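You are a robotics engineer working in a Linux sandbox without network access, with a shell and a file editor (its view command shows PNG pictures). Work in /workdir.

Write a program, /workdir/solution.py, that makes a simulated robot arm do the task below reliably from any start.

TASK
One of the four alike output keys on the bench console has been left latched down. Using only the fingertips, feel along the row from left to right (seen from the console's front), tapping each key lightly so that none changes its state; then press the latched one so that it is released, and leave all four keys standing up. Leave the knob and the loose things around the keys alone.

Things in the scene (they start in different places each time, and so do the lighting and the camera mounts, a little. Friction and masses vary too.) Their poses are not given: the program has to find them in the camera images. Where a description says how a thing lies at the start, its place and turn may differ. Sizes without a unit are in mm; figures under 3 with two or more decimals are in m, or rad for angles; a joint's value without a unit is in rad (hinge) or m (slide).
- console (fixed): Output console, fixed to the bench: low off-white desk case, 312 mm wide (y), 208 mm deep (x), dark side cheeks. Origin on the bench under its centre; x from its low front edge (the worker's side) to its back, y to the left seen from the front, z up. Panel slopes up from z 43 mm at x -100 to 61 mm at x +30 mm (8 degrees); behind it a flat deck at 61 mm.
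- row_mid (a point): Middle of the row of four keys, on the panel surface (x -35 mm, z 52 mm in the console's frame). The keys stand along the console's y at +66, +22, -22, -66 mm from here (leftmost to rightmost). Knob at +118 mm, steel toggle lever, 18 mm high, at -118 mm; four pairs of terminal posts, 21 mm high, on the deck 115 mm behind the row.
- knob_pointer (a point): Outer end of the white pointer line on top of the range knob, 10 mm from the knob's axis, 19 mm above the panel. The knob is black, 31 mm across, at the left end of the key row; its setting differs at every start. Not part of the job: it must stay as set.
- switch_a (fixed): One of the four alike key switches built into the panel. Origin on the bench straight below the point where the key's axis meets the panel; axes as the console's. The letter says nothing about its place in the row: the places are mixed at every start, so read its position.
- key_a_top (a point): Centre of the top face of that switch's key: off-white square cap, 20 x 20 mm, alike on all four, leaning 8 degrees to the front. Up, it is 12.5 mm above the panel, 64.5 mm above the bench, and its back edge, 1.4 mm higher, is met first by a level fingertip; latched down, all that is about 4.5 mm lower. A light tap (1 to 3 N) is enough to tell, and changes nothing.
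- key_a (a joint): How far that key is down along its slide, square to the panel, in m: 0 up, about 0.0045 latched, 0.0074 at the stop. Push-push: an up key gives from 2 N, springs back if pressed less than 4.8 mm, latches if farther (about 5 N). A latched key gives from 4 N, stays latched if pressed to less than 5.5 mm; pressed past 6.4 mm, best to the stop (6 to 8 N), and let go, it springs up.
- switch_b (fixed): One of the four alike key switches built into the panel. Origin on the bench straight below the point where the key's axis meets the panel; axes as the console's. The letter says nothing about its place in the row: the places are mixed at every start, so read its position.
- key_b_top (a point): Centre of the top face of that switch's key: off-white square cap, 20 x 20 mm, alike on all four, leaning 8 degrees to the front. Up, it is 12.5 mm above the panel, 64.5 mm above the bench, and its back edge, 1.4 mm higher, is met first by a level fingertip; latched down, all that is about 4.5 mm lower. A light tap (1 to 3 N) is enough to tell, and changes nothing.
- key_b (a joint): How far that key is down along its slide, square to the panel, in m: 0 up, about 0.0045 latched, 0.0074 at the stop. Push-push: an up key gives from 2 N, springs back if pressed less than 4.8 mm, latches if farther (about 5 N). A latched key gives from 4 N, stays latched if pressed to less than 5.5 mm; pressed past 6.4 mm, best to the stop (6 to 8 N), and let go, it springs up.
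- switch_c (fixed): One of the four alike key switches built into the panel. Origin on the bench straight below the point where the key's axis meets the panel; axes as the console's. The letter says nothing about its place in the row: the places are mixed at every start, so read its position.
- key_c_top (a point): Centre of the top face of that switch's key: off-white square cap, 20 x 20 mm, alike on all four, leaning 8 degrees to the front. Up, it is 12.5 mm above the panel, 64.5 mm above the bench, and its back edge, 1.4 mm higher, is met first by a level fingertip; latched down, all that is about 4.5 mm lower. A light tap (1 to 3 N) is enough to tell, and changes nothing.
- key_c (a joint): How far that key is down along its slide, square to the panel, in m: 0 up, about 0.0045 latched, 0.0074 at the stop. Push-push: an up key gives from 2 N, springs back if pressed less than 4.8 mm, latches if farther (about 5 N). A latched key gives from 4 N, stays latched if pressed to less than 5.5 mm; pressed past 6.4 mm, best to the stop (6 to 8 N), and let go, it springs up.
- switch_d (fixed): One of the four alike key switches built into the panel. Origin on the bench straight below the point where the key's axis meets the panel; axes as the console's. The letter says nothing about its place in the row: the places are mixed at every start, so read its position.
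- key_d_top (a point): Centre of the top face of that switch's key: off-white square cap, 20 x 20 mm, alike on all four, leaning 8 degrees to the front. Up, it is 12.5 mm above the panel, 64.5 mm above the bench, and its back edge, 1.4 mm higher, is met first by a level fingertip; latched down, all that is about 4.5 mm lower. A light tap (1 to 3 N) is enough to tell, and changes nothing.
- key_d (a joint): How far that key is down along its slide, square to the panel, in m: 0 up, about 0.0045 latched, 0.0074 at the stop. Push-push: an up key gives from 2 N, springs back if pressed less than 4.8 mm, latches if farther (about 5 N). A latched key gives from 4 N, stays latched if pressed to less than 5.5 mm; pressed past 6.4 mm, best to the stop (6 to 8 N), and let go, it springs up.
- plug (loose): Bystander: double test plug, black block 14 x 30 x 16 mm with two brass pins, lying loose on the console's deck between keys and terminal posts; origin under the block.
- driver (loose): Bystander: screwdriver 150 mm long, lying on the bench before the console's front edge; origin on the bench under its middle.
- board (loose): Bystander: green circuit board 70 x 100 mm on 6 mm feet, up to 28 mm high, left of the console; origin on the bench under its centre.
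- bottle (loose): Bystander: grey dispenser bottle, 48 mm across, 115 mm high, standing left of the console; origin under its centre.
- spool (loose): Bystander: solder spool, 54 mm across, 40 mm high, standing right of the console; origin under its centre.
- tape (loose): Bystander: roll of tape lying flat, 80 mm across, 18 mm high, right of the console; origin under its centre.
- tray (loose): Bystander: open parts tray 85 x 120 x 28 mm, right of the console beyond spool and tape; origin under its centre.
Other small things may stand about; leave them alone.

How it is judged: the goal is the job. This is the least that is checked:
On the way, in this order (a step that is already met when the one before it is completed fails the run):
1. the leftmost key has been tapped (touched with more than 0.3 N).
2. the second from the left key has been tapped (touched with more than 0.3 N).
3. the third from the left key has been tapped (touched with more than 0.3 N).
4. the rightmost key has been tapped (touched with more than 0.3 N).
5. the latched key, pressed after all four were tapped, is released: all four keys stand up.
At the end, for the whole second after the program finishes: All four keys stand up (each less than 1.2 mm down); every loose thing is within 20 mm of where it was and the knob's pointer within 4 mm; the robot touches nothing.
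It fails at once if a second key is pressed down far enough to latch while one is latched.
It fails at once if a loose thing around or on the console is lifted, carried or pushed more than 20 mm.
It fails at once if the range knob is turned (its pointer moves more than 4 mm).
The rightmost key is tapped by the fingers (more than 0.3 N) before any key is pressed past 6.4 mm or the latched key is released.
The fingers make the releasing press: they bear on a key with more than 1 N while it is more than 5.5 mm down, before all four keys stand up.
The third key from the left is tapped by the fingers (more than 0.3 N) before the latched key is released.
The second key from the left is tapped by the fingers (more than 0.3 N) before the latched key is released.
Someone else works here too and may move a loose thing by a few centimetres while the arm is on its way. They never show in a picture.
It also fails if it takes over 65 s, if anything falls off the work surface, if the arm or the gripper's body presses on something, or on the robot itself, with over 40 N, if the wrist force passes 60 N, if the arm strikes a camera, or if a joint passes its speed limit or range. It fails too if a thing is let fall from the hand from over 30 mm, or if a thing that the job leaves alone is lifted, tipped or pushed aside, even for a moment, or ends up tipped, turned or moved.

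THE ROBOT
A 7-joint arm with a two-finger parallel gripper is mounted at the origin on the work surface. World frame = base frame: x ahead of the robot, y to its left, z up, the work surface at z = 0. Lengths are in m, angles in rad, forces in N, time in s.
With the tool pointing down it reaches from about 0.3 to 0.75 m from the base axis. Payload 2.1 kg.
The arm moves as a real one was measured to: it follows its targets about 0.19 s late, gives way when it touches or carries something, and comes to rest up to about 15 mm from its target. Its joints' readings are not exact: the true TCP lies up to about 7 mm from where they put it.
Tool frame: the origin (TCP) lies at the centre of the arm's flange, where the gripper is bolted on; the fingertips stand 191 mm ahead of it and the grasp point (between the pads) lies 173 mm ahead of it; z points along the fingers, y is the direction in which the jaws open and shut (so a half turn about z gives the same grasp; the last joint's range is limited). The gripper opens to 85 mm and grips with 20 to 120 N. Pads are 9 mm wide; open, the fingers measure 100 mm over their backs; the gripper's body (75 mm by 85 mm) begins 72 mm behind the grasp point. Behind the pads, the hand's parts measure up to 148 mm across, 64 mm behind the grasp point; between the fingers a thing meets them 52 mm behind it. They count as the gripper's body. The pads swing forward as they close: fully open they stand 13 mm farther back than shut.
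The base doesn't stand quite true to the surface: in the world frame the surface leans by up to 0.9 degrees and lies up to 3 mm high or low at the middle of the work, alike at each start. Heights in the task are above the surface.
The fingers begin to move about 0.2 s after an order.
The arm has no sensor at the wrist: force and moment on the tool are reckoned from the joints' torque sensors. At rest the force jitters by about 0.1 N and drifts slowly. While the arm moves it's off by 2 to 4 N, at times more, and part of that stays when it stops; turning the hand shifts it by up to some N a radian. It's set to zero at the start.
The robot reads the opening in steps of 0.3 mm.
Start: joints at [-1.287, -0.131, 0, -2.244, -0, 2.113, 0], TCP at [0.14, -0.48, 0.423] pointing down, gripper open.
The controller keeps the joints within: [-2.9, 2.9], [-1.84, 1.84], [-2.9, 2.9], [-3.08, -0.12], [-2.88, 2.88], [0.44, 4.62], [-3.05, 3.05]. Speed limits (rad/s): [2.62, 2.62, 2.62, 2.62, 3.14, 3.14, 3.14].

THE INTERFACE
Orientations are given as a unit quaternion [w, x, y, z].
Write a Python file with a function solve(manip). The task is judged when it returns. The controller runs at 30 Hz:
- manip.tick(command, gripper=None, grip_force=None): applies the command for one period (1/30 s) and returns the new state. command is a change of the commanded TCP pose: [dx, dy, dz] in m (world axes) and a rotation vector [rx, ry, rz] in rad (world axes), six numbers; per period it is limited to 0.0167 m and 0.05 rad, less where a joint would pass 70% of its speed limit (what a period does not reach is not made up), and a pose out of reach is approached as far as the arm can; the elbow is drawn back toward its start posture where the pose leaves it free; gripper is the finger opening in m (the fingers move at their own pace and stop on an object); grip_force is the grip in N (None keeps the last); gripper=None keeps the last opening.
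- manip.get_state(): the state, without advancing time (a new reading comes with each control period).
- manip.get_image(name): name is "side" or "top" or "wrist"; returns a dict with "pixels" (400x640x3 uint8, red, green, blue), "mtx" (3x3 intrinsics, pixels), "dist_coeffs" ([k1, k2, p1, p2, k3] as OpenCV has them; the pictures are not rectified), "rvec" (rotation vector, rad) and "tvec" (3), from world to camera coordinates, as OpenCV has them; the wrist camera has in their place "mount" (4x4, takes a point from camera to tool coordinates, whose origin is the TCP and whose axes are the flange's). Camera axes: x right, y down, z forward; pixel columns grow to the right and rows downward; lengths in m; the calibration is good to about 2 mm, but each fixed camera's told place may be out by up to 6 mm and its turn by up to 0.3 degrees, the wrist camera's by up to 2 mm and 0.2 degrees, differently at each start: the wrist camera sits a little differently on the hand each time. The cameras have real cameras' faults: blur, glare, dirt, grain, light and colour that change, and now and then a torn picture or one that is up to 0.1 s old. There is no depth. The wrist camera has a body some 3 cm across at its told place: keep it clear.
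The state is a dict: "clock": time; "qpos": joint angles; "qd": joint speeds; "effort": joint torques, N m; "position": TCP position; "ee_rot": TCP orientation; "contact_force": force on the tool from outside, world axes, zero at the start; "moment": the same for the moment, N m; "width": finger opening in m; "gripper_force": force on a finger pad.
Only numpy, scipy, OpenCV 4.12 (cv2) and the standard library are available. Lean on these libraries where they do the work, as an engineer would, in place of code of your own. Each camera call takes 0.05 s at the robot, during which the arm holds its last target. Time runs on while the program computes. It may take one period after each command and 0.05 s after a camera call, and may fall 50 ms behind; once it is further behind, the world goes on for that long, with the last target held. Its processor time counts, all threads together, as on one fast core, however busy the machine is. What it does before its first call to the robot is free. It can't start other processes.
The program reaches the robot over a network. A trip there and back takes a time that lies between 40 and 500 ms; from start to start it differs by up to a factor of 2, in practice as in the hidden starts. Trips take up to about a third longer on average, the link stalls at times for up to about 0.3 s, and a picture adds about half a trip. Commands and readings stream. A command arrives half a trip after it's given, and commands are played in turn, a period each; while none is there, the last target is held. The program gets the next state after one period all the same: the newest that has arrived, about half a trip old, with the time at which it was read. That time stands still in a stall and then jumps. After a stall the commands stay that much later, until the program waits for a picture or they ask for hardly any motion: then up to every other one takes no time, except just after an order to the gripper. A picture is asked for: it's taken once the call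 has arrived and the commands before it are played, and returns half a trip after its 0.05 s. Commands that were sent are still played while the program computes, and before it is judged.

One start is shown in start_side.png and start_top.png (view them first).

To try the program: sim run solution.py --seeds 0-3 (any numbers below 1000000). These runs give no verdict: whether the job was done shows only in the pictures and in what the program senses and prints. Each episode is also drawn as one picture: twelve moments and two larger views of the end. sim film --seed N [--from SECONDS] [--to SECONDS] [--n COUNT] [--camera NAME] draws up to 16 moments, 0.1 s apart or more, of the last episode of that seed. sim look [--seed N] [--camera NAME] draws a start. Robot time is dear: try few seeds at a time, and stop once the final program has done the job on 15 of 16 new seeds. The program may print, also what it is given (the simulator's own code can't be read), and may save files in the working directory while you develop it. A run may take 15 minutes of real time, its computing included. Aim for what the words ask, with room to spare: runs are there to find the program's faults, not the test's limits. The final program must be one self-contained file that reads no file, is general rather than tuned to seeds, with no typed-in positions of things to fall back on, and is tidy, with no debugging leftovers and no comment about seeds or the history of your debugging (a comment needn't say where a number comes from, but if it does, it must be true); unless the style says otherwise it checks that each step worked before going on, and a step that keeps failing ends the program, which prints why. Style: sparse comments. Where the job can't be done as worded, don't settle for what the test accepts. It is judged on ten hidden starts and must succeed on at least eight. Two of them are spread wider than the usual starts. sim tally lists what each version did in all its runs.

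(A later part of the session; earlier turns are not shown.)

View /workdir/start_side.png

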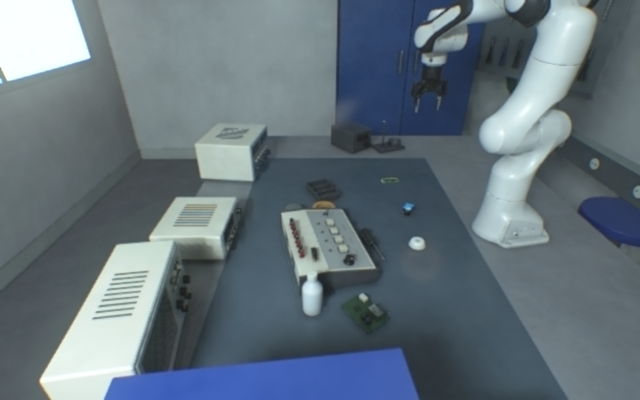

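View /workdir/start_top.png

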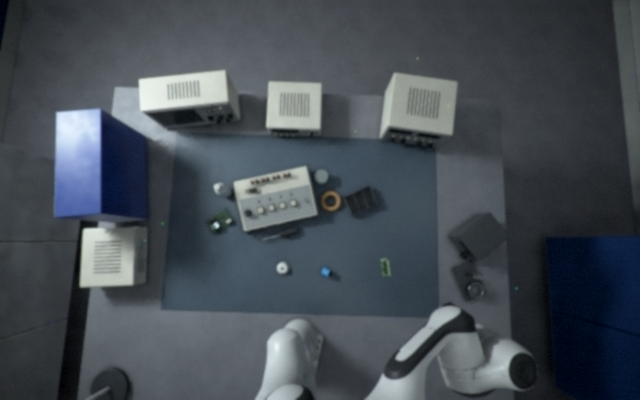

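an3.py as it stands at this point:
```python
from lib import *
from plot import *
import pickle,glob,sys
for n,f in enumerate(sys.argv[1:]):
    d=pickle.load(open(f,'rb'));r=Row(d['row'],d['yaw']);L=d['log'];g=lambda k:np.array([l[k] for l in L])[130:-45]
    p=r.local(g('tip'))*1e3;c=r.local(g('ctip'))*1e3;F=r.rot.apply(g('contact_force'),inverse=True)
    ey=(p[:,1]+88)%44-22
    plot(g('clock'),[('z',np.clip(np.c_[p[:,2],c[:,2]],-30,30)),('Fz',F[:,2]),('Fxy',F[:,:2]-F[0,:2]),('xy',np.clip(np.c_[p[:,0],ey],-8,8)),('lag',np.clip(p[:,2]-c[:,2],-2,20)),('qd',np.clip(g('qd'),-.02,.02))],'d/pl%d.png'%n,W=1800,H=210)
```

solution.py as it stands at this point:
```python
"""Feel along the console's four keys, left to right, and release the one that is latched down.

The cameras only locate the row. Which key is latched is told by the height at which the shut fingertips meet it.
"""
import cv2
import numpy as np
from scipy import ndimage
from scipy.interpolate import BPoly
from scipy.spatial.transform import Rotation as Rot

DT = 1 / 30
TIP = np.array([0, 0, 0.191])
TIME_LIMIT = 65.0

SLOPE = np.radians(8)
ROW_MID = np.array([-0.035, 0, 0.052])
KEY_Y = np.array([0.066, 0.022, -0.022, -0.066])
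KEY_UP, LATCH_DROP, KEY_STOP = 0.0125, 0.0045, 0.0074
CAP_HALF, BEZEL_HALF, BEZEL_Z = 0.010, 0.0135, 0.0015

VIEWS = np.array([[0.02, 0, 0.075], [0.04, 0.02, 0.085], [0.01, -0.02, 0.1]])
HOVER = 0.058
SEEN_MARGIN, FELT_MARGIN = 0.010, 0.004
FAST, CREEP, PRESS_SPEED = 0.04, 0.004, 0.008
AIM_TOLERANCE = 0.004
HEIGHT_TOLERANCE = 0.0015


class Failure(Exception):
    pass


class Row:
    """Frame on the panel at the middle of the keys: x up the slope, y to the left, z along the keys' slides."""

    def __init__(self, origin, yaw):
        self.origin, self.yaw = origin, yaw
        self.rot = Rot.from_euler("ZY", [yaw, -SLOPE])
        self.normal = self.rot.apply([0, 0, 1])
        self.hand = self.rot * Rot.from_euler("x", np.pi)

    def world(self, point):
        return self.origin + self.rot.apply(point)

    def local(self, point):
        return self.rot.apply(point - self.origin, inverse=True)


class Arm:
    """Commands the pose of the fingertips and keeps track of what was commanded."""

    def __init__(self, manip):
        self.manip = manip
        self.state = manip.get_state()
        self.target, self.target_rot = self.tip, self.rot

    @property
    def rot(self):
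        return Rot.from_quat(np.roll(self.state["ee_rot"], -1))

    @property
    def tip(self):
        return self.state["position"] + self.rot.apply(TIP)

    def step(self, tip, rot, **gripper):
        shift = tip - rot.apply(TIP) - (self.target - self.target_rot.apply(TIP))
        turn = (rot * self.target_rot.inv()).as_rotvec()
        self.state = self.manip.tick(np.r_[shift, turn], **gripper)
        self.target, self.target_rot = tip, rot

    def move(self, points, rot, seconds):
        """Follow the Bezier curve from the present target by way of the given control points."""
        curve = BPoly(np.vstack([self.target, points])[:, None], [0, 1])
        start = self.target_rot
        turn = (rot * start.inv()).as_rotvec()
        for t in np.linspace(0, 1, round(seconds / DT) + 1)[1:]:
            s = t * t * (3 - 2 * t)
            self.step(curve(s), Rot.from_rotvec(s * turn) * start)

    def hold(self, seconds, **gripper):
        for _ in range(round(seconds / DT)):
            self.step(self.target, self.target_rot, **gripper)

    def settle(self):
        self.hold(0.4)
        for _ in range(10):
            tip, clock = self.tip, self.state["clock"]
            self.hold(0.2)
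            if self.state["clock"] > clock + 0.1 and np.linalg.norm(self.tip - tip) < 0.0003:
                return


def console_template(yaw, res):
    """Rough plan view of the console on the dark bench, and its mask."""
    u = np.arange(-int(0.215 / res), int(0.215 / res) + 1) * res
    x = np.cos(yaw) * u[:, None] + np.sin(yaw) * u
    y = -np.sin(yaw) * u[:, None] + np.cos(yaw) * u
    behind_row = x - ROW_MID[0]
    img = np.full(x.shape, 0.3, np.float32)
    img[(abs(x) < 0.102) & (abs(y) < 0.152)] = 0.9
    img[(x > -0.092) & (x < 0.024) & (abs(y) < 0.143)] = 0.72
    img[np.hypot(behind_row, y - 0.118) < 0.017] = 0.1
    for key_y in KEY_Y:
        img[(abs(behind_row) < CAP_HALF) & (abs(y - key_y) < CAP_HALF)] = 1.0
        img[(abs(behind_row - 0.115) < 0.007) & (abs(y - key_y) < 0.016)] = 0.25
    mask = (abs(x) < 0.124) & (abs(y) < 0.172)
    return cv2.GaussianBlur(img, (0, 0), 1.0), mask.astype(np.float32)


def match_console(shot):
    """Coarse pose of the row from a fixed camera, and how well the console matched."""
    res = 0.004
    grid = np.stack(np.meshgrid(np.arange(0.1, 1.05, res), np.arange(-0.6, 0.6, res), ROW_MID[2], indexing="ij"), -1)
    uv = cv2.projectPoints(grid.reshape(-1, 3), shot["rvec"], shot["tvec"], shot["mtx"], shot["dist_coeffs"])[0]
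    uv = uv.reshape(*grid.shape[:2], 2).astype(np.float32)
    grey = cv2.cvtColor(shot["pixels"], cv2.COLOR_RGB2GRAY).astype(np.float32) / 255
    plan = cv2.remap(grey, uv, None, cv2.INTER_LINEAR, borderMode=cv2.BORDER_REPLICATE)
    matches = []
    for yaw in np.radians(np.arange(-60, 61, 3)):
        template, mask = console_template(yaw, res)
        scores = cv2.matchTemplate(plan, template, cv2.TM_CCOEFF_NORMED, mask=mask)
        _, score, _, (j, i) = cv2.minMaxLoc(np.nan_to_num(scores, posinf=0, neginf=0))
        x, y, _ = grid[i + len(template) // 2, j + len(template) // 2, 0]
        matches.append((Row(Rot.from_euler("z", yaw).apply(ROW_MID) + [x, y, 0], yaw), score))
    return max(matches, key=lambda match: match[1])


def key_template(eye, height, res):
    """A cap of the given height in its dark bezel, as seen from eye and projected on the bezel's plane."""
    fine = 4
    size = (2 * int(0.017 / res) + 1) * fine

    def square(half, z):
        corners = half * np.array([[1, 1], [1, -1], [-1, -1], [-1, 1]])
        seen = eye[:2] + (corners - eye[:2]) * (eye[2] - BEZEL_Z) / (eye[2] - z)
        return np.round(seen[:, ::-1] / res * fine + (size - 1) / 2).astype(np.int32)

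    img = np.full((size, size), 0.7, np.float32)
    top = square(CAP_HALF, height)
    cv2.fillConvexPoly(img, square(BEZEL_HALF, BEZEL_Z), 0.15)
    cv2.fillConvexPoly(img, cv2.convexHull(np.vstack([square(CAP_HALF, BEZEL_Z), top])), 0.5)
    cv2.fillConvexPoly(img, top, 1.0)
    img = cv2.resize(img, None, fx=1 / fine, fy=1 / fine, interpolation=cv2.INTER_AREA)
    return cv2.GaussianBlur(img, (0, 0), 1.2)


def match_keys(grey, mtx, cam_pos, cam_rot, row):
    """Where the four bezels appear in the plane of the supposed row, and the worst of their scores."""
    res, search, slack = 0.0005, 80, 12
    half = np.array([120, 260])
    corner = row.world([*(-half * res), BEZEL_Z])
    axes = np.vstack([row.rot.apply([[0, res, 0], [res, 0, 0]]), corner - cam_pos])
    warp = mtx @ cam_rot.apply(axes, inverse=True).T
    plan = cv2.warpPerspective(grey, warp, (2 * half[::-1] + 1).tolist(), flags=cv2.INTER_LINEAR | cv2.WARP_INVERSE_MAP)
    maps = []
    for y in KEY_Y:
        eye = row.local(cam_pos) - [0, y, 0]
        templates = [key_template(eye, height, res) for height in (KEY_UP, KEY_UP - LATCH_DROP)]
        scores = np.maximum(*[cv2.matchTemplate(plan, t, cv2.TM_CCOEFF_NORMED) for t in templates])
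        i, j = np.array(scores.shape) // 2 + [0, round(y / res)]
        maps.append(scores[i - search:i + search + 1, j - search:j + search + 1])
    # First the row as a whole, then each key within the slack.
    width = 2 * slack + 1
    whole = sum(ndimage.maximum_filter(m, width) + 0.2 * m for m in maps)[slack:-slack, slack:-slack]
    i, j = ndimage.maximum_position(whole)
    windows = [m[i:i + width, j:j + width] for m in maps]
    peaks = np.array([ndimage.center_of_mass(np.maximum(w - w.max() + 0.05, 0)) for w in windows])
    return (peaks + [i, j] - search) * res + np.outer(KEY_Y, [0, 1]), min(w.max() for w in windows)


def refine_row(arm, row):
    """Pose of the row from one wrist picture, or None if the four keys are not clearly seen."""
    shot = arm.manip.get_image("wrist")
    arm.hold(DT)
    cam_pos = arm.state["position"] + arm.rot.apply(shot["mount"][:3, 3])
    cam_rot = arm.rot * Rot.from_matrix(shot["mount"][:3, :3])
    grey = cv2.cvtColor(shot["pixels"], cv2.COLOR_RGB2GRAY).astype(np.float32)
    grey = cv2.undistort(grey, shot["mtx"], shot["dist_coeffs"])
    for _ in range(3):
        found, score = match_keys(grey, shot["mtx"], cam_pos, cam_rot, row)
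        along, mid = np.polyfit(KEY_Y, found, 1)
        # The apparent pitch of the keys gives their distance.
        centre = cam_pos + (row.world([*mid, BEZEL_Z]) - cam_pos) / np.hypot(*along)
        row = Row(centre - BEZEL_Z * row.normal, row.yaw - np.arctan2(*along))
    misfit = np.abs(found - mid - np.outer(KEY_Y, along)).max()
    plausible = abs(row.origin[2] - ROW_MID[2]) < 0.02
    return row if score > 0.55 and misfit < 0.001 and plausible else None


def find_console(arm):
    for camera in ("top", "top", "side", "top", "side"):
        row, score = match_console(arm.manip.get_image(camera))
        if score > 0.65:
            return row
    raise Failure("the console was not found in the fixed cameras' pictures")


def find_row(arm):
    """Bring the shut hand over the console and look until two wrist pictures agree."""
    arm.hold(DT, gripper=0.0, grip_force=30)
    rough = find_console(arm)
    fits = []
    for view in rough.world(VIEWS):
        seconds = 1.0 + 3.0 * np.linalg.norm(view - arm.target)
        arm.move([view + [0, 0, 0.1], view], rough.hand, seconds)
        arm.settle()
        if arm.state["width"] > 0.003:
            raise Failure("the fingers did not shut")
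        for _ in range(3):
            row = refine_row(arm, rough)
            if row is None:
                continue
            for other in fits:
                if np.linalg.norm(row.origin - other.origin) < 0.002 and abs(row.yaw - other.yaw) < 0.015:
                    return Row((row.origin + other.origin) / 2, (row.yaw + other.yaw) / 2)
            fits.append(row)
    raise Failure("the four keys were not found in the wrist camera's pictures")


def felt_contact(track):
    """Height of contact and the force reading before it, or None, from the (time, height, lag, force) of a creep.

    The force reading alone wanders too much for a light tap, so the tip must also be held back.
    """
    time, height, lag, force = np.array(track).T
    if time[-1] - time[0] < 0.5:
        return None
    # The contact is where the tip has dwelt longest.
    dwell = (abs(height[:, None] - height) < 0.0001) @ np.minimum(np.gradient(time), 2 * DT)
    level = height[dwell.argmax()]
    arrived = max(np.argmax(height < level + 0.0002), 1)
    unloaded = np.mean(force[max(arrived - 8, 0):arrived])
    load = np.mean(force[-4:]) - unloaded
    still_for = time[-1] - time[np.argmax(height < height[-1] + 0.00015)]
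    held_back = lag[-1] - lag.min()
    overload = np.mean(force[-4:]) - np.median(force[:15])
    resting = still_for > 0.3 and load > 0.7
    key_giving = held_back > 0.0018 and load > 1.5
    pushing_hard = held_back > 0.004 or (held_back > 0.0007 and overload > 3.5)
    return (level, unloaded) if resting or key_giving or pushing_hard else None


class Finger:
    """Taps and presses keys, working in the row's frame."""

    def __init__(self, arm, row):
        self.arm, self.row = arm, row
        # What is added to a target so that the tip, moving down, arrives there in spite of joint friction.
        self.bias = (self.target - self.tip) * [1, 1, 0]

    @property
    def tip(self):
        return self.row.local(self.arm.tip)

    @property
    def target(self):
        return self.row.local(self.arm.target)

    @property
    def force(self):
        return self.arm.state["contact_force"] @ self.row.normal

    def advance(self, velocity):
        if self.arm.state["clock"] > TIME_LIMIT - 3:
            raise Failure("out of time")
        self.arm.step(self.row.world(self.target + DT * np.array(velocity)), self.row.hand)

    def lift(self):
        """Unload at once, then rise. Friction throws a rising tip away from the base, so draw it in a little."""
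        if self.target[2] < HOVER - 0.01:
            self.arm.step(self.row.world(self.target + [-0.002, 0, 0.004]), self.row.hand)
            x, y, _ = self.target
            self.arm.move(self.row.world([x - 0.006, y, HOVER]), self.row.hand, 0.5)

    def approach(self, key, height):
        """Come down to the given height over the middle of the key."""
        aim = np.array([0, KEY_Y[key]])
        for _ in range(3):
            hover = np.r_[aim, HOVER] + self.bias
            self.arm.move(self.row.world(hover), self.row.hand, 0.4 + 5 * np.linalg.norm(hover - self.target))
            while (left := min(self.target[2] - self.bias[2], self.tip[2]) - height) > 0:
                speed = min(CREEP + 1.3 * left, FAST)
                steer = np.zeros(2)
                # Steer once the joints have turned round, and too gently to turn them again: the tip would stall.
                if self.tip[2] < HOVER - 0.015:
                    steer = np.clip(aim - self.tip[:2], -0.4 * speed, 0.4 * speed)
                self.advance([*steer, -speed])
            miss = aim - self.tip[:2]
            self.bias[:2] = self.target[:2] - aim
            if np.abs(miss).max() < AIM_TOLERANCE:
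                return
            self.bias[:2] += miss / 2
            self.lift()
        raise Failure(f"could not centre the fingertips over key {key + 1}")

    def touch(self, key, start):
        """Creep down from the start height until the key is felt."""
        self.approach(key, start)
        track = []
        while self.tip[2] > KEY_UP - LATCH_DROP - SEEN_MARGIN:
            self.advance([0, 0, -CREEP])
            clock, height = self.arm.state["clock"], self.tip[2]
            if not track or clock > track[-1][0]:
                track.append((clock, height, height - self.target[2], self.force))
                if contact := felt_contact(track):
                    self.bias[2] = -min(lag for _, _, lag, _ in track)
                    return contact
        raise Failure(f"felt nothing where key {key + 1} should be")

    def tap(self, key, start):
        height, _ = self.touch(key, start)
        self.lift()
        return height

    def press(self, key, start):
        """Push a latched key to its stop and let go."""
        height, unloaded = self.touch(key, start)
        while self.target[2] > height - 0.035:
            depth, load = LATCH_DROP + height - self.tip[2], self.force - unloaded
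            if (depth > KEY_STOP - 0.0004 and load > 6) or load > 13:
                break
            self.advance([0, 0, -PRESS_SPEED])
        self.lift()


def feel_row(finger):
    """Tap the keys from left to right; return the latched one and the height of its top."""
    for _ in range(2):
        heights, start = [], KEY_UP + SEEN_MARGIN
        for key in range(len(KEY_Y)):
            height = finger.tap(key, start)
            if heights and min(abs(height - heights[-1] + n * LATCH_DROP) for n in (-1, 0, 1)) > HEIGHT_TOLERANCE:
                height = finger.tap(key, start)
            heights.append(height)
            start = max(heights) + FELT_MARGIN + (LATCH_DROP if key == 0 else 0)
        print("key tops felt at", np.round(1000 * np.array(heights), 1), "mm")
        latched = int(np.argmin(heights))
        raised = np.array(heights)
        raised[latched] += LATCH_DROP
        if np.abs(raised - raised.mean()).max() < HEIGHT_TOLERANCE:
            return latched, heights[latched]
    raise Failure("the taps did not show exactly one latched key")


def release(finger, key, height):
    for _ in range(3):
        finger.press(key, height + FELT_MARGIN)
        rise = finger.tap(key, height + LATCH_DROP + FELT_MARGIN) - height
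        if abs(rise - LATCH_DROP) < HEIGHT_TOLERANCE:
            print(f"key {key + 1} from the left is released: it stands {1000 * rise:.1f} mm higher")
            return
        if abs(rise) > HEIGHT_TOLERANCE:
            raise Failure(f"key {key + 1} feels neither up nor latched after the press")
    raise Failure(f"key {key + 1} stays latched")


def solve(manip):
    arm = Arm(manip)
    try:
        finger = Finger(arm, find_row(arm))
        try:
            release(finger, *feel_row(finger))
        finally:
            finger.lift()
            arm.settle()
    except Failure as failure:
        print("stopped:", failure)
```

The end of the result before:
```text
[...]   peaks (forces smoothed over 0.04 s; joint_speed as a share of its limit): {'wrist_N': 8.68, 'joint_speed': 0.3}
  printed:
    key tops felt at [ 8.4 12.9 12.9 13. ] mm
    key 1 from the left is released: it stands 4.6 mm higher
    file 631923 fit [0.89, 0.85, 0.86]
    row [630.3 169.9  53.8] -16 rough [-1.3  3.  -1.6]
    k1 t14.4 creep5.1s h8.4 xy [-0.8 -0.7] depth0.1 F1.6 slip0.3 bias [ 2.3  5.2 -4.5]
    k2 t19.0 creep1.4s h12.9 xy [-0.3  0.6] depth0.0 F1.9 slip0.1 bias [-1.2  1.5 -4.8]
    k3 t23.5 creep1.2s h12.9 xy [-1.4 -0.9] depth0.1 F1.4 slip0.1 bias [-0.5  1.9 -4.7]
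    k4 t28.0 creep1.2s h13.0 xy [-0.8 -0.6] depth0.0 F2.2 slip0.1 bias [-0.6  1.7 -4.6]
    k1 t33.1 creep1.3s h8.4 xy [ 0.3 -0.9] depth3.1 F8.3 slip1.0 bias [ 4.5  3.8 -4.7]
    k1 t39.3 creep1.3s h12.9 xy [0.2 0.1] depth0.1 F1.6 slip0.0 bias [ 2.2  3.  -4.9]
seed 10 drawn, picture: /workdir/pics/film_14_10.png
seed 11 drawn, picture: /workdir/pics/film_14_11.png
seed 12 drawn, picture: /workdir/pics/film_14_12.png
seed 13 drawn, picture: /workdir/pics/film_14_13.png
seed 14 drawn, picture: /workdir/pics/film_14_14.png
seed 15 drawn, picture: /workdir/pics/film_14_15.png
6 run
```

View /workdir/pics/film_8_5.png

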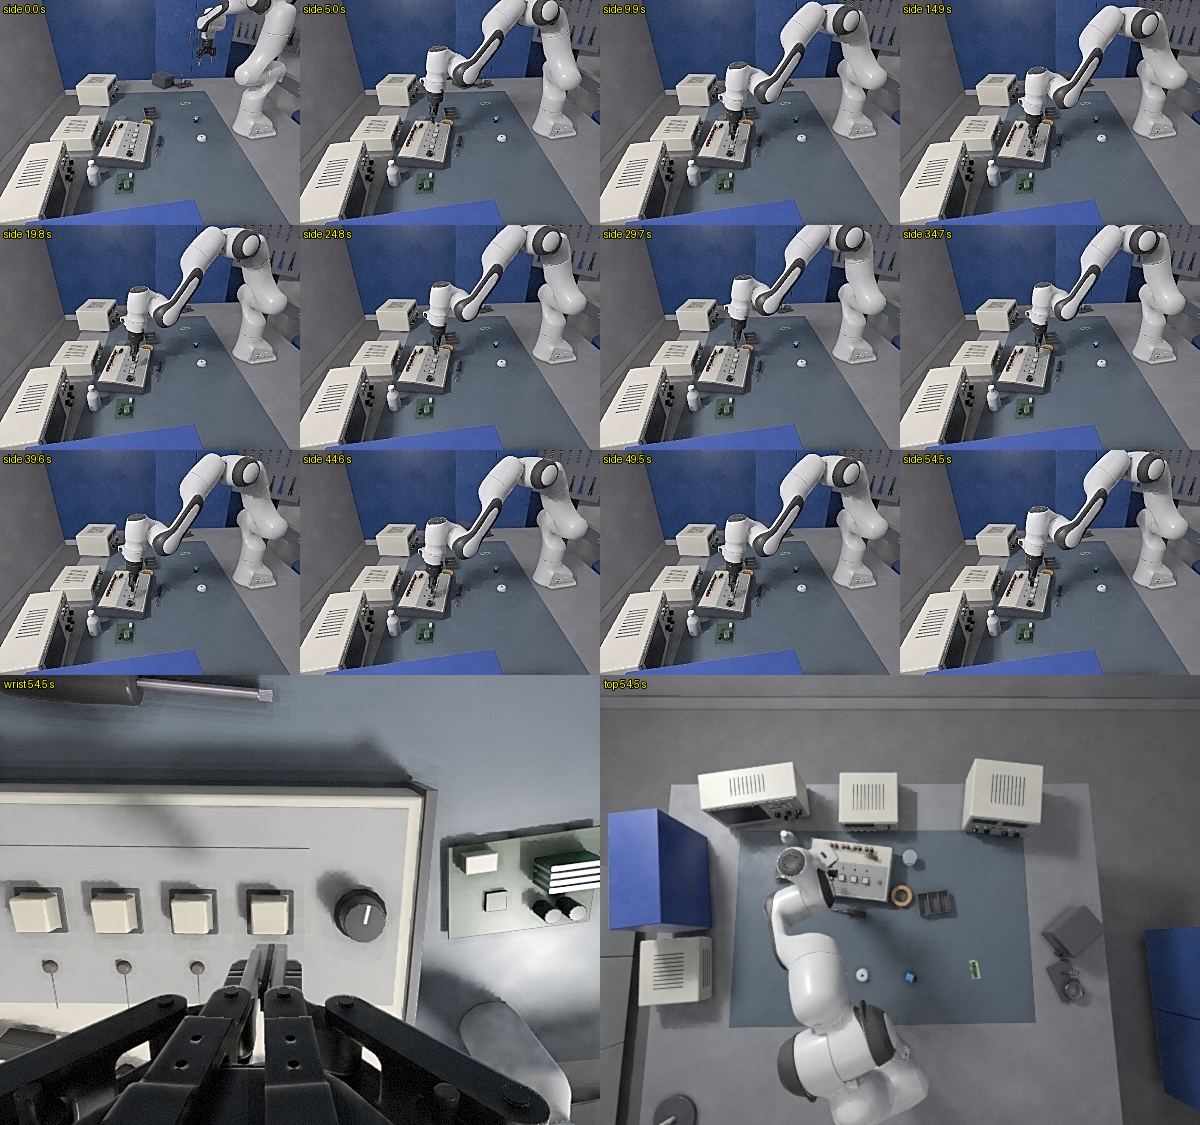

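```bash
cd /workdir; cat > an4.py <<'E'
from solution import *
import pickle,glob
np.set_printoptions(precision=2,suppress=True,linewidth=170)
for f in sorted(glob.glob('d/r_*')):
    d=pickle.load(open(f,'rb'));r=Row(d['row'],d['yaw']);L=d['log'];g=lambda k:np.array([l[k] for l in L])
    t=g('clock');z=r.local(g('tip'))[:,2];lag=z-r.local(g('ctip'))[:,2];F=g('contact_force')@r.normal;q=g('qpos')
    S=[];H=[];O=[];V=[];G=[];Ld=[]
    for k,i0,i,h,u,b in d['ev']:
        ix=np.array([j for j in range(i0,i) if (j==i0 or t[j]>t[j-1]) and z[j]>h+.0003])
        S.append(max(t[j]-t[ix[np.argmax(z[ix]<z[j]+.00015)]] for j in ix));H.append(1e3*(lag[ix]-np.minimum.accumulate(lag[ix])).max())
        O.append(np.convolve(F[ix],np.ones(4)/4,'valid').max()-np.median(F[ix[:15]]));V.append(1e3*(z[ix[-6]]-z[ix[-1]])/(t[ix[-1]]-t[ix[-6]]));G.append(np.diff(t[i0-30:i+15]).max());Ld.append(F[i-4:i].mean()-u)
    print(f[4:10],'still %.2f held %.2f over %.1f v %.1f'%(max(S),max(H),max(O),max(V)),'gap',np.array(G),'load',np.array(Ld),'q4 %.2f q6 %.2f'%(q[:,3].min(),q[:,5].max()))
E
python3 an4.py; python3 an3.py d/r_478245.pkl; sim film --seed 10 --from 31 --to 35 --n 6 --camera wrist
```

View /workdir/d/pl0.png

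```text
425123 still 0.04 held 0.34 over 1.9 v 4.0 gap [0.06 0.19 0.15 0.06 0.09 0.25] load [1.14 2.   1.51 1.   1.91 1.72] q4 -2.70 q6 2.79
427997 still 0.04 held 0.15 over 0.9 v 4.1 gap [0.09 0.05 0.05 0.05 0.14 0.23] load [1.98 1.65 1.8  2.   1.41 2.1 ] q4 -2.78 q6 2.74
457003 still 0.04 held 0.47 over 0.7 v 4.0 gap [0.12 0.06 0.2  0.17 0.25 0.19] load [1.81 2.19 1.9  0.93 1.72 2.48] q4 -2.63 q6 2.78
478245 still 0.04 held 0.18 over 1.6 v 4.0 gap [0.17 0.23 0.28 0.14 0.07 0.06] load [1.95 1.89 2.43 1.91 1.88 2.56] q4 -2.65 q6 2.79
542822 still 0.04 held 0.30 over 1.2 v 4.0 gap [0.07 0.09 0.07 0.16 0.07 0.14] load [1.47 2.14 1.14 1.02 1.59 1.62] q4 -2.56 q6 2.69
545292 still 0.10 held 0.80 over 2.1 v 4.1 gap [0.08 0.24 0.23 0.07 0.07 0.1 ] load [1.79 1.65 1.54 1.62 1.38 1.54] q4 -2.47 q6 2.70
588517 still 0.04 held 0.20 over 1.3 v 4.0 gap [0.15 0.06 0.07 0.17 0.07 0.08] load [1.86 0.83 1.31 1.1  0.72 1.09] q4 -2.35 q6 2.62
626725 still 0.04 held 0.33 over 2.0 v 4.0 gap [0.17 0.07 0.06 0.13 0.06 0.07] load [2.15 1.09 0.9  1.5  0.71 0.72] q4 -2.51 q6 2.58
631923 still 0.03 held 0.26 over 1.2 v 4.0 gap [0.27 0.06 0.07 0.12 0.06 0.07] load [0.74 1.04 0.87 1.47 1.12 0.74] q4 -2.53 q6 2.57
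picture: /workdir/pics/part_0_10.png
```

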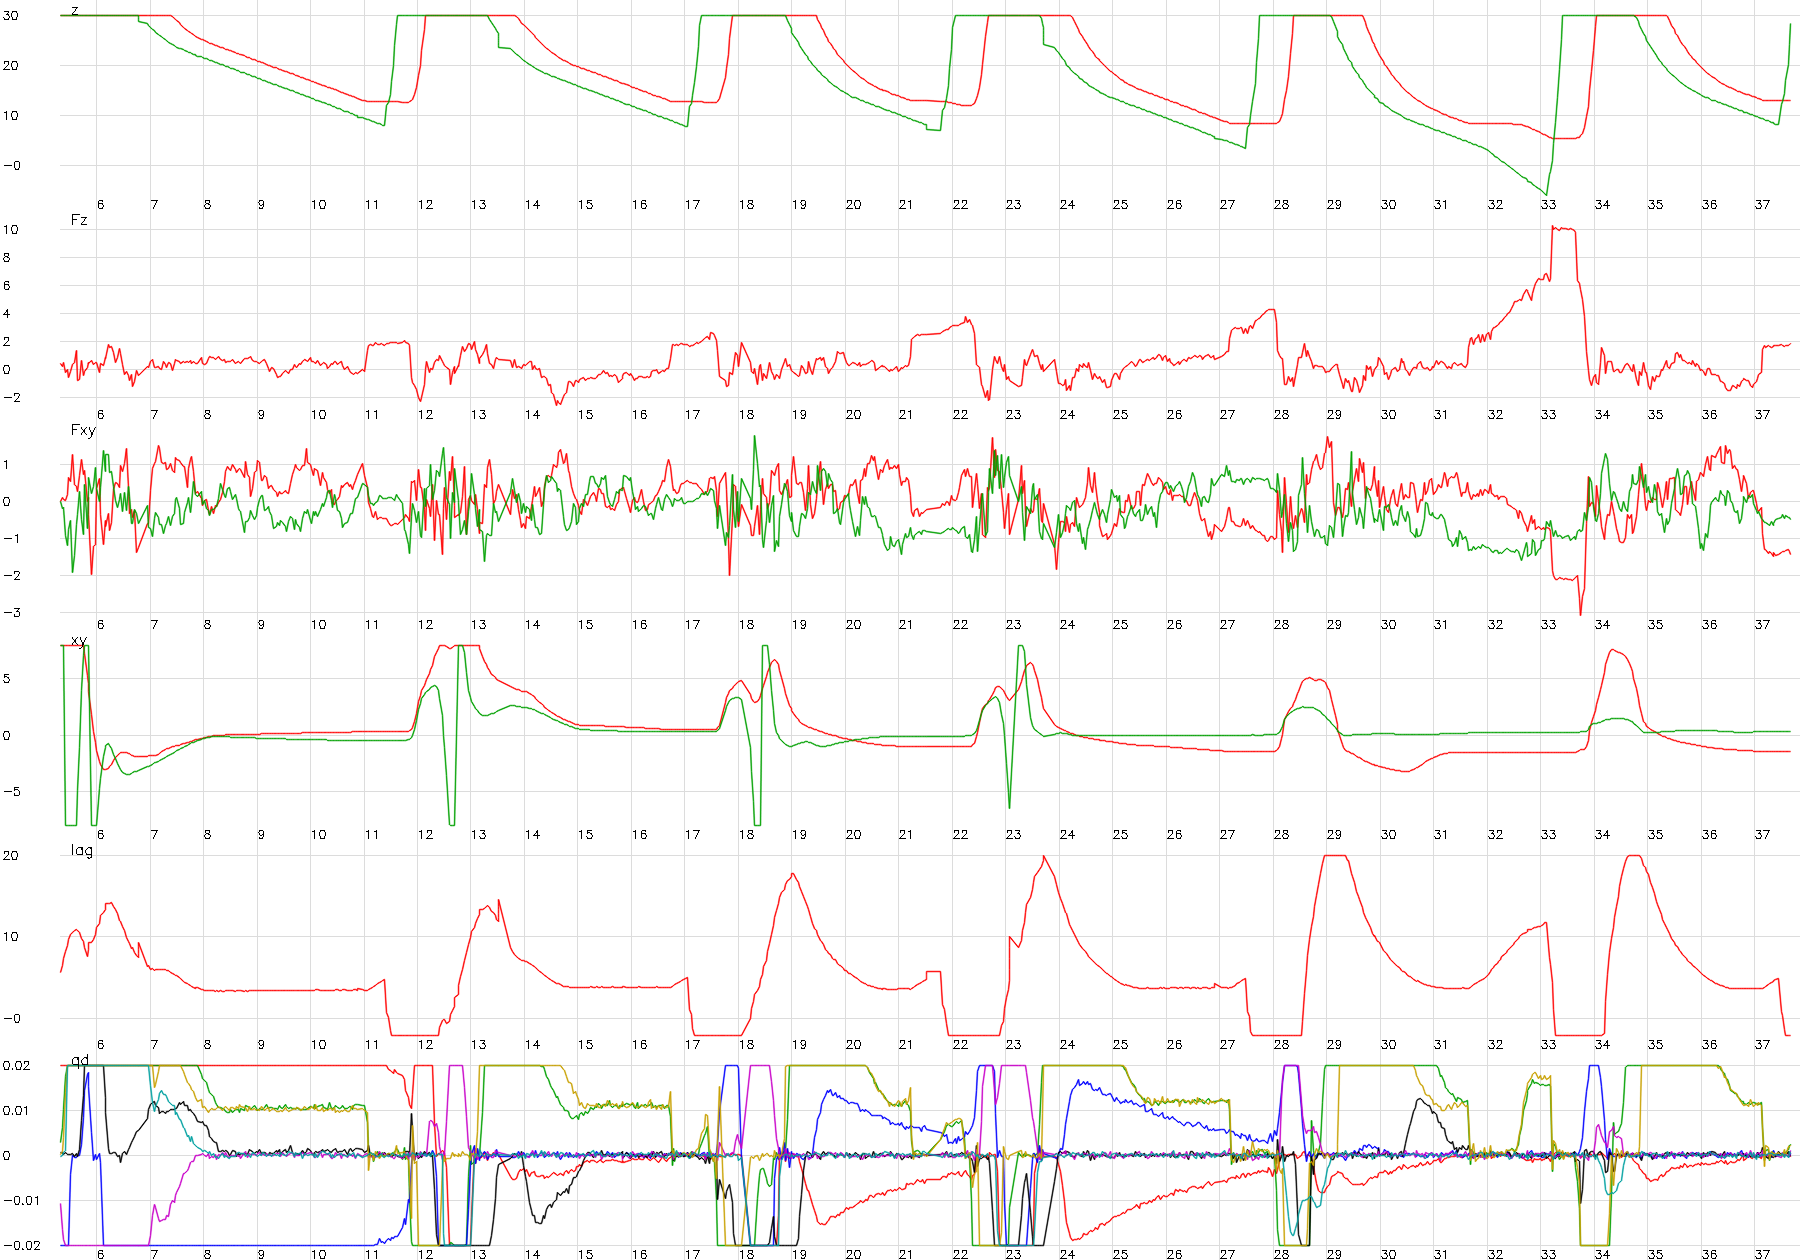

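View /workdir/pics/part_0_10.png

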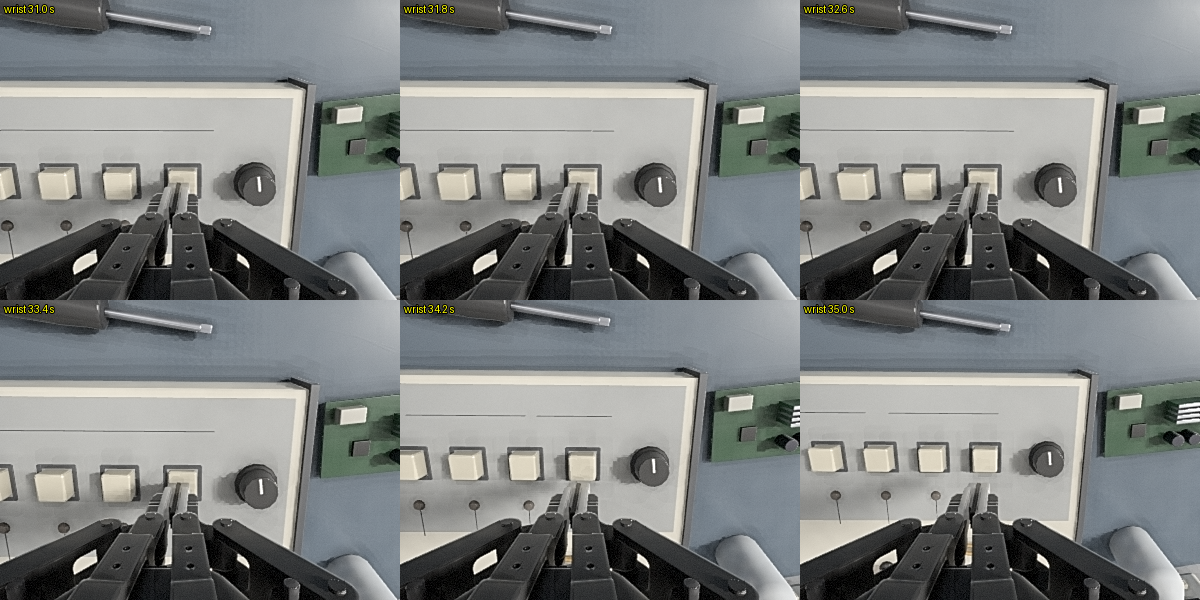

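```bash
cd /workdir; sed -i 's/still_for > 0.3 and/still_for > 0.25 and/; s/1.0 + 3.0 \* np.linalg/1.0 + 3.6 * np.linalg/' solution.py; sim run solution.py --seeds 100-107
```

```text
seed 100: ran (39.78 s, 0.33 s of it while the program computed)
  peaks (forces smoothed over 0.04 s; joint_speed as a share of its limit): {'wrist_N': 9.01, 'joint_speed': 0.22}
  printed:
    key tops felt at [ 7.3 12.  12.2 12.4] mm
    key 1 from the left is released: it stands 4.6 mm higher
seed 101: ran (40.41 s, 0.33 s of it while the program computed)
  peaks (forces smoothed over 0.04 s; joint_speed as a share of its limit): {'wrist_N': 9.48, 'joint_speed': 0.22}
  printed:
    key tops felt at [12.8 12.9 13.2  8.7] mm
    key 4 from the left is released: it stands 4.6 mm higher
seed 102: ran (39.38 s, 0.33 s of it while the program computed)
  peaks (forces smoothed over 0.04 s; joint_speed as a share of its limit): {'wrist_N': 9.39, 'joint_speed': 0.25}
  printed:
    key tops felt at [15.2 15.3 10.8 15.6] mm
    key 3 from the left is released: it stands 4.7 mm higher
seed 103: ran (39.94 s, 0.32 s of it while the program computed)
  peaks (forces smoothed over 0.04 s; joint_speed as a share of its limit): {'wrist_N': 9.56, 'joint_speed': 0.21}
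  printed:
    key tops felt at [13.9 14.1 14.4 10. ] mm
    key 4 from the left is released: it stands 4.6 mm higher
seed 104: ran (41.89 s, 0.28 s of it while the program computed)
  peaks (forces smoothed over 0.04 s; joint_speed as a share of its limit): {'wrist_N': 8.97, 'joint_speed': 0.23}
  printed:
    key tops felt at [12.9 13.  13.   8.5] mm
    key 4 from the left is released: it stands 4.6 mm higher
seed 105: ran (44.33 s, 0.33 s of it while the program computed)
  peaks (forces smoothed over 0.04 s; joint_speed as a share of its limit): {'wrist_N': 9.06, 'joint_speed': 0.26}
  printed:
    key tops felt at [12.6  8.2 12.8 12.9] mm
    key 2 from the left is released: it stands 4.6 mm higher
seed 106: ran (42.02 s, 0.31 s of it while the program computed)
  peaks (forces smoothed over 0.04 s; joint_speed as a share of its limit): {'wrist_N': 8.68, 'joint_speed': 0.18}
  printed:
    key tops felt at [13.1  8.6 13.5 13.7] mm
    key 2 from the left is released: it stands 4.7 mm higher
seed 107: ran (40.36 s, 0.32 s of it while the program computed)
  peaks (forces smoothed over 0.04 s; joint_speed as a share of its limit): {'wrist_N': 8.64, 'joint_speed': 0.2}
  printed:
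    key tops felt at [13.9 14.1 14.3 10. ] mm
    key 4 from the left is released: it stands 4.6 mm higher
seed 100 drawn, picture: /workdir/pics/film_22_100.png
seed 101 drawn, picture: /workdir/pics/film_22_101.png
seed 102 drawn, picture: /workdir/pics/film_22_102.png
seed 103 drawn, picture: /workdir/pics/film_22_103.png
seed 104 drawn, picture: /workdir/pics/film_22_104.png
seed 105 drawn, picture: /workdir/pics/film_22_105.png
seed 106 drawn, picture: /workdir/pics/film_22_106.png
seed 107 drawn, picture: /workdir/pics/film_22_107.png
8 run
```

```bash
cd /workdir; sim run solution.py --seeds 108-115; python3 -c "
import cv2,glob,numpy as np
ims=[cv2.imread(glob.glob('pics/film_*_%d.png'%s)[0]) for s in range(100,116)]
w=[i[830:1000,:600] for i in ims]
cv2.imwrite('d/m.png',cv2.resize(np.vstack([np.hstack(w[i:i+2]) for i in range(0,16,2)]),None,fx=1.3,fy=1.3))
w=[cv2.resize(np.hstack([i[85:185,80:230],i[535:635,980:1130]]),None,fx=1.6,fy=1.6,interpolation=cv2.INTER_CUBIC) for i in ims]
cv2.imwrite('d/m2.png',np.vstack([np.hstack(w[i:i+4]) for i in range(0,16,4)]))
"; sim tally
```

View /workdir/d/m.png

View /workdir/d/m2.png

```text
seed 108: ran (41.63 s, 0.33 s of it while the program computed)
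  peaks (forces smoothed over 0.04 s; joint_speed as a share of its limit): {'wrist_N': 8.36, 'joint_speed': 0.22}
  printed:
    key tops felt at [ 9.5 14.1 14.2 14.4] mm
    key 1 from the left is released: it stands 4.6 mm higher
seed 109: ran (41.98 s, 0.33 s of it while the program computed)
  peaks (forces smoothed over 0.04 s; joint_speed as a share of its limit): {'wrist_N': 8.77, 'joint_speed': 0.2}
  printed:
    key tops felt at [12.9 13.   8.5 13.3] mm
    key 3 from the left is released: it stands 4.6 mm higher
seed 110: ran (42.08 s, 0.32 s of it while the program computed)
  peaks (forces smoothed over 0.04 s; joint_speed as a share of its limit): {'wrist_N': 9.35, 'joint_speed': 0.25}
  printed:
    key tops felt at [11.7  7.1 11.9 11.9] mm
    key 2 from the left is released: it stands 4.6 mm higher
seed 111: ran (40.13 s, 0.33 s of it while the program computed)
  peaks (forces smoothed over 0.04 s; joint_speed as a share of its limit): {'wrist_N': 10.48, 'joint_speed': 0.21}
  printed:
    key tops felt at [12.2 12.5  8.2 13.1] mm
    key 3 from the left is released: it stands 4.6 mm higher
seed 112: ran (41.75 s, 0.3 s of it while the program computed)
  peaks (forces smoothed over 0.04 s; joint_speed as a share of its limit): {'wrist_N': 8.19, 'joint_speed': 0.24}
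  printed:
    key tops felt at [ 9.4 14.1 14.1 14.1] mm
    key 1 from the left is released: it stands 4.6 mm higher
seed 113: ran (39.39 s, 0.3 s of it while the program computed)
  peaks (forces smoothed over 0.04 s; joint_speed as a share of its limit): {'wrist_N': 12.43, 'joint_speed': 0.22}
  printed:
    key tops felt at [ 9.8 14.7 14.9 15.2] mm
    key 1 from the left is released: it stands 4.7 mm higher
seed 114: ran (40.56 s, 0.28 s of it while the program computed)
  peaks (forces smoothed over 0.04 s; joint_speed as a share of its limit): {'wrist_N': 8.52, 'joint_speed': 0.2}
  printed:
    key tops felt at [15.5 15.7 11.3 16.1] mm
    key 3 from the left is released: it stands 4.6 mm higher
seed 115: ran (39.43 s, 0.33 s of it while the program computed)
  peaks (forces smoothed over 0.04 s; joint_speed as a share of its limit): {'wrist_N': 8.48, 'joint_speed': 0.22}
  printed:
    key tops felt at [12.2 16.9 17.2 17.4] mm
    key 1 from the left is released: it stands 4.6 mm higher
seed 108 drawn, picture: /workdir/pics/film_30_108.png
seed 109 drawn, picture: /workdir/pics/film_30_109.png
seed 110 drawn, picture: /workdir/pics/film_30_110.png
seed 111 drawn, picture: /workdir/pics/film_30_111.png
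seed 112 drawn, picture: /workdir/pics/film_30_112.png
seed 113 drawn, picture: /workdir/pics/film_30_113.png
seed 114 drawn, picture: /workdir/pics/film_30_114.png
seed 115 drawn, picture: /workdir/pics/film_30_115.png
8 run
version 1, p0.py: 1 runs, on seeds 0; peak wrist force 0 N, highest fall 0 mm, largest shift of a thing to be left alone 0 mm
version 2, p1.py: 2 runs, on seeds 0-1; peak wrist force 1 N, highest fall 0 mm, largest shift of a thing to be left alone 0 mm
version 3, p2.py: 2 runs, on seeds 0,5; peak wrist force 8 N, highest fall 0 mm, largest shift of a thing to be left alone 0 mm
version 4, dev.py: 3 runs, on seeds 1-2,5; peak wrist force 10 N, highest fall 0 mm, largest shift of a thing to be left alone 0 mm
version 5, dev.py: 6 runs, on seeds 10-15; peak wrist force 10 N, highest fall 0 mm, largest shift of a thing to be left alone 0 mm
version 6, solution.py as it stands: 16 runs, on seeds 100-115; peak wrist force 12 N, highest fall 0 mm, largest shift of a thing to be left alone 0 mm
```

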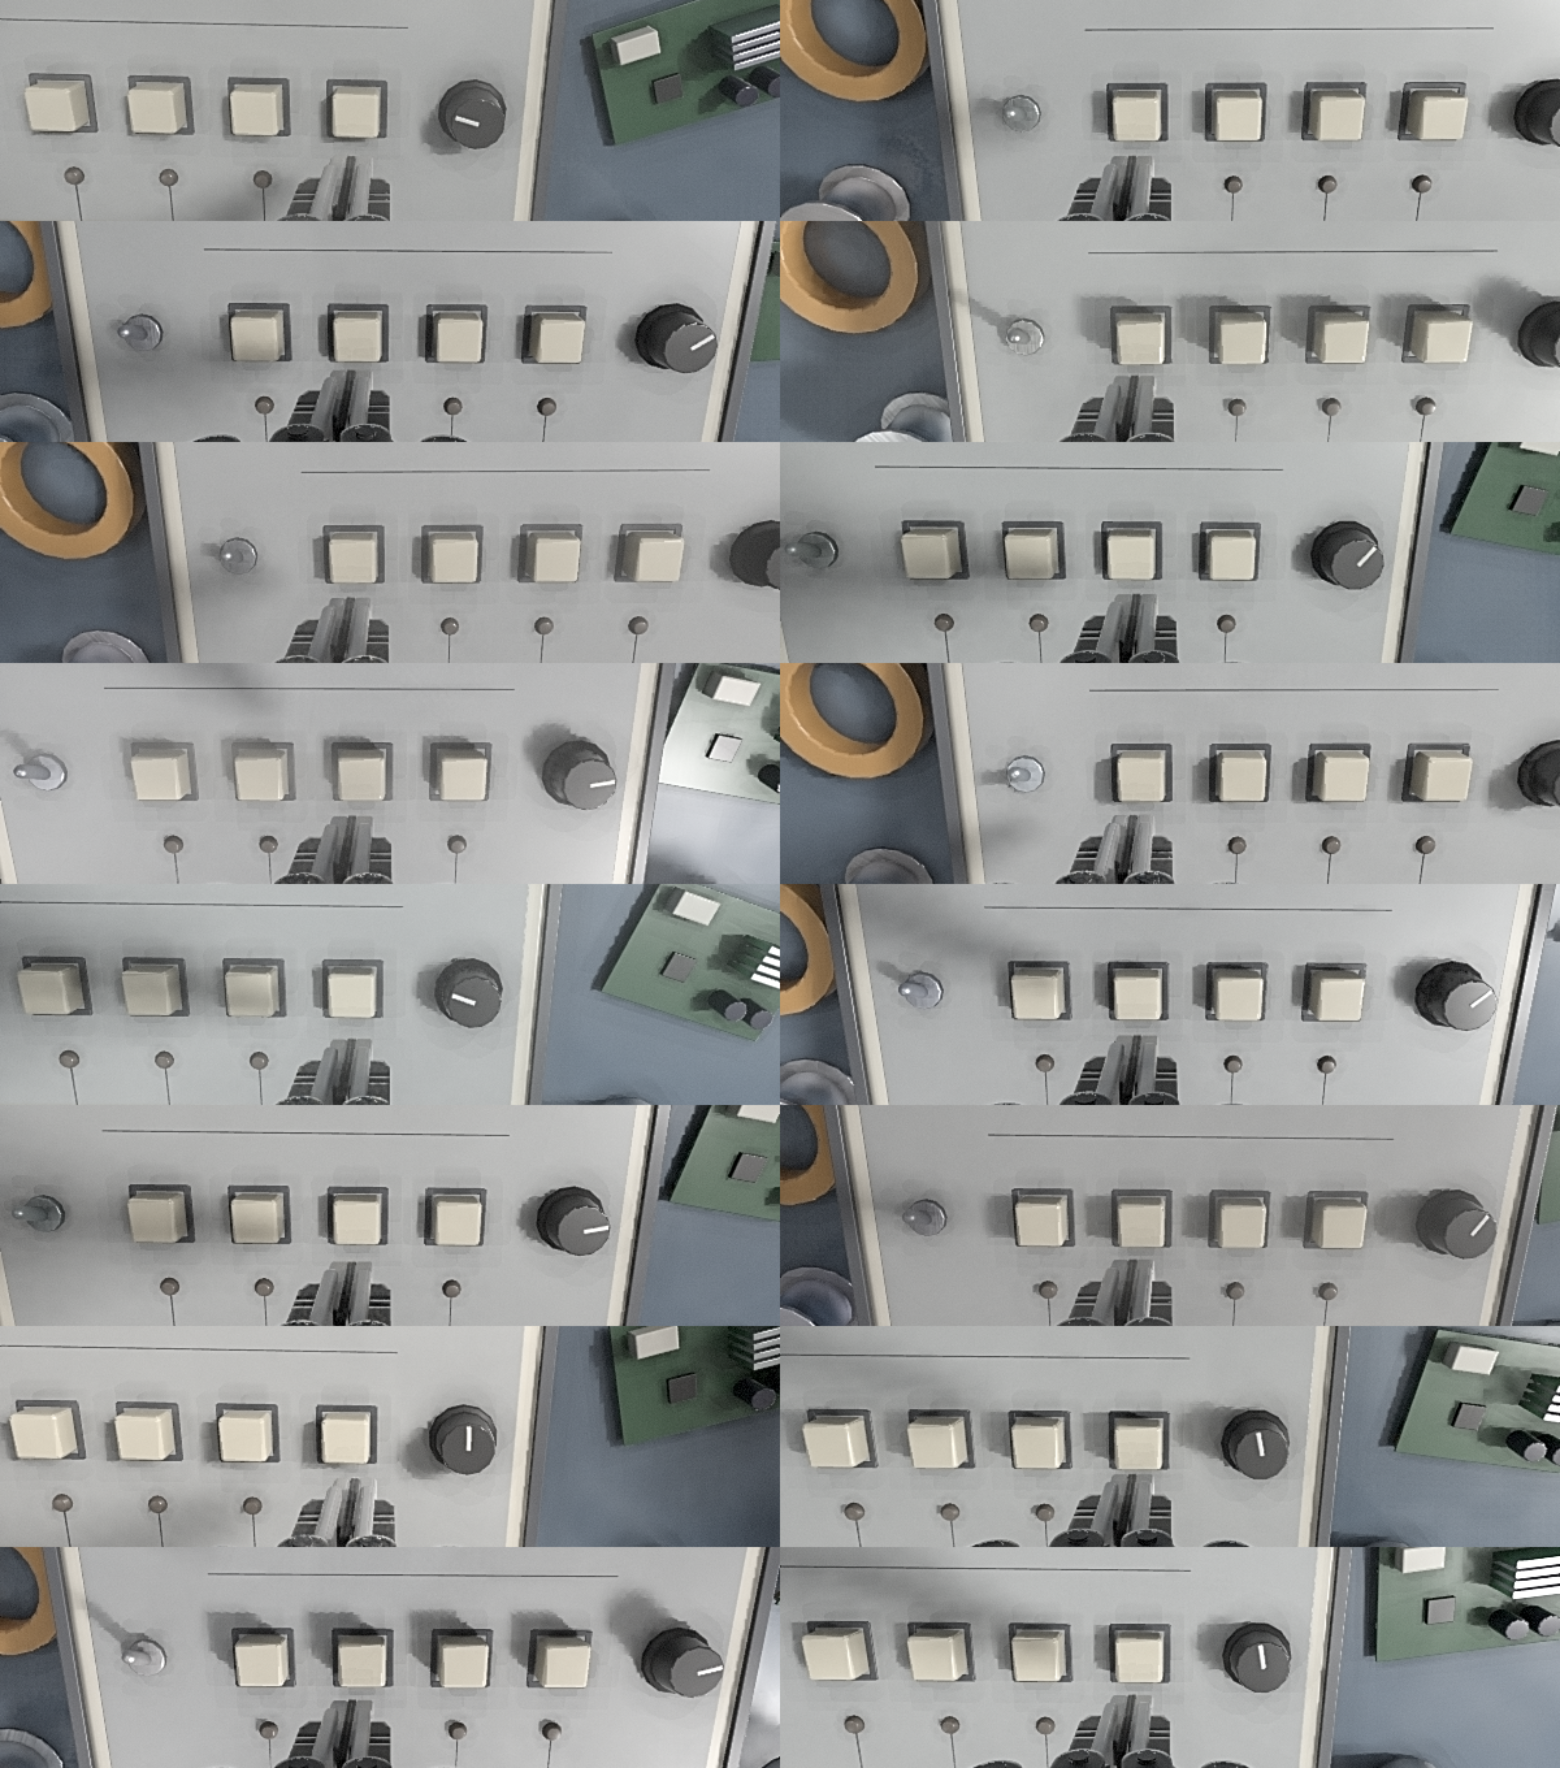

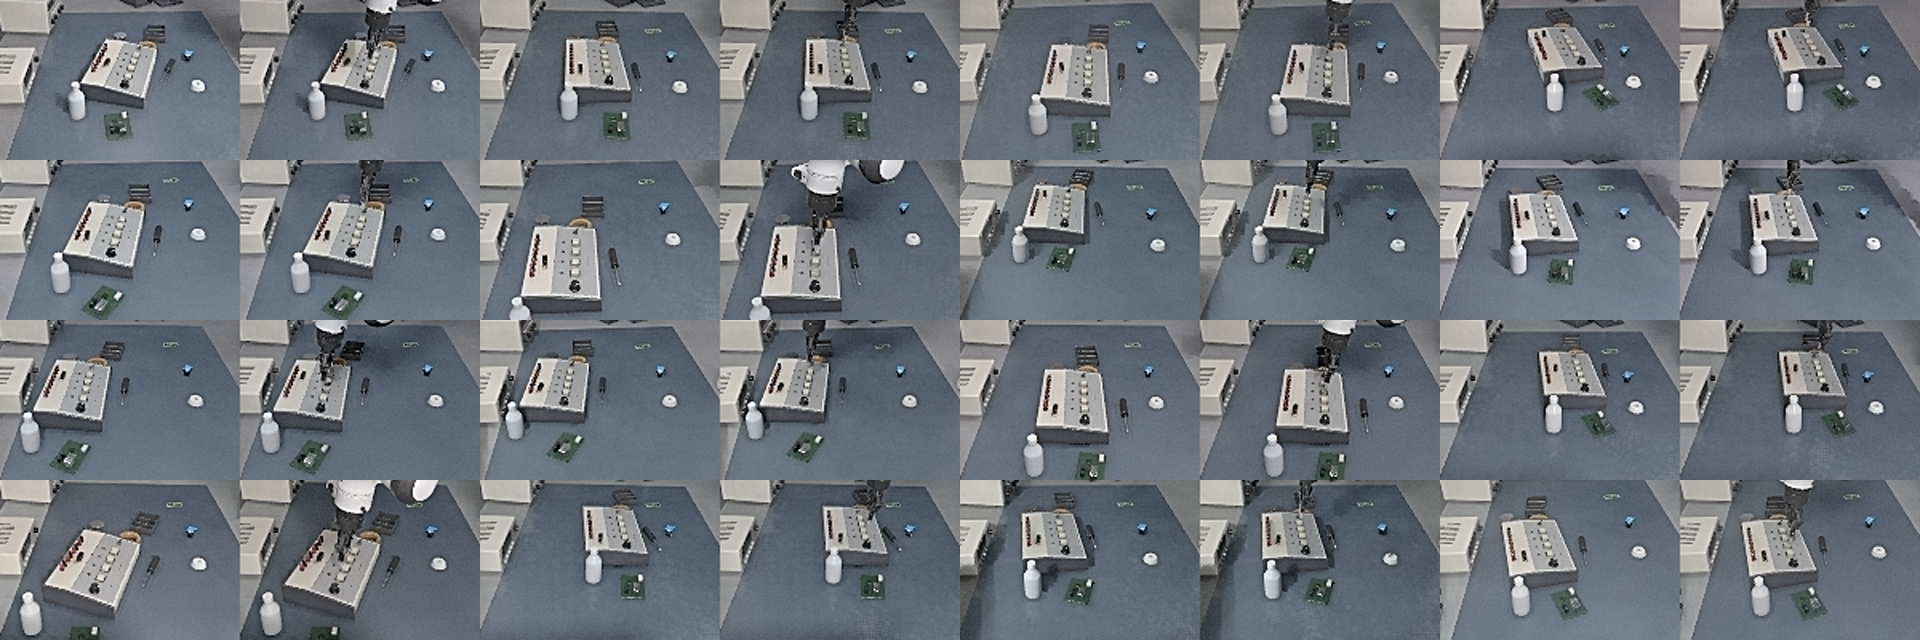

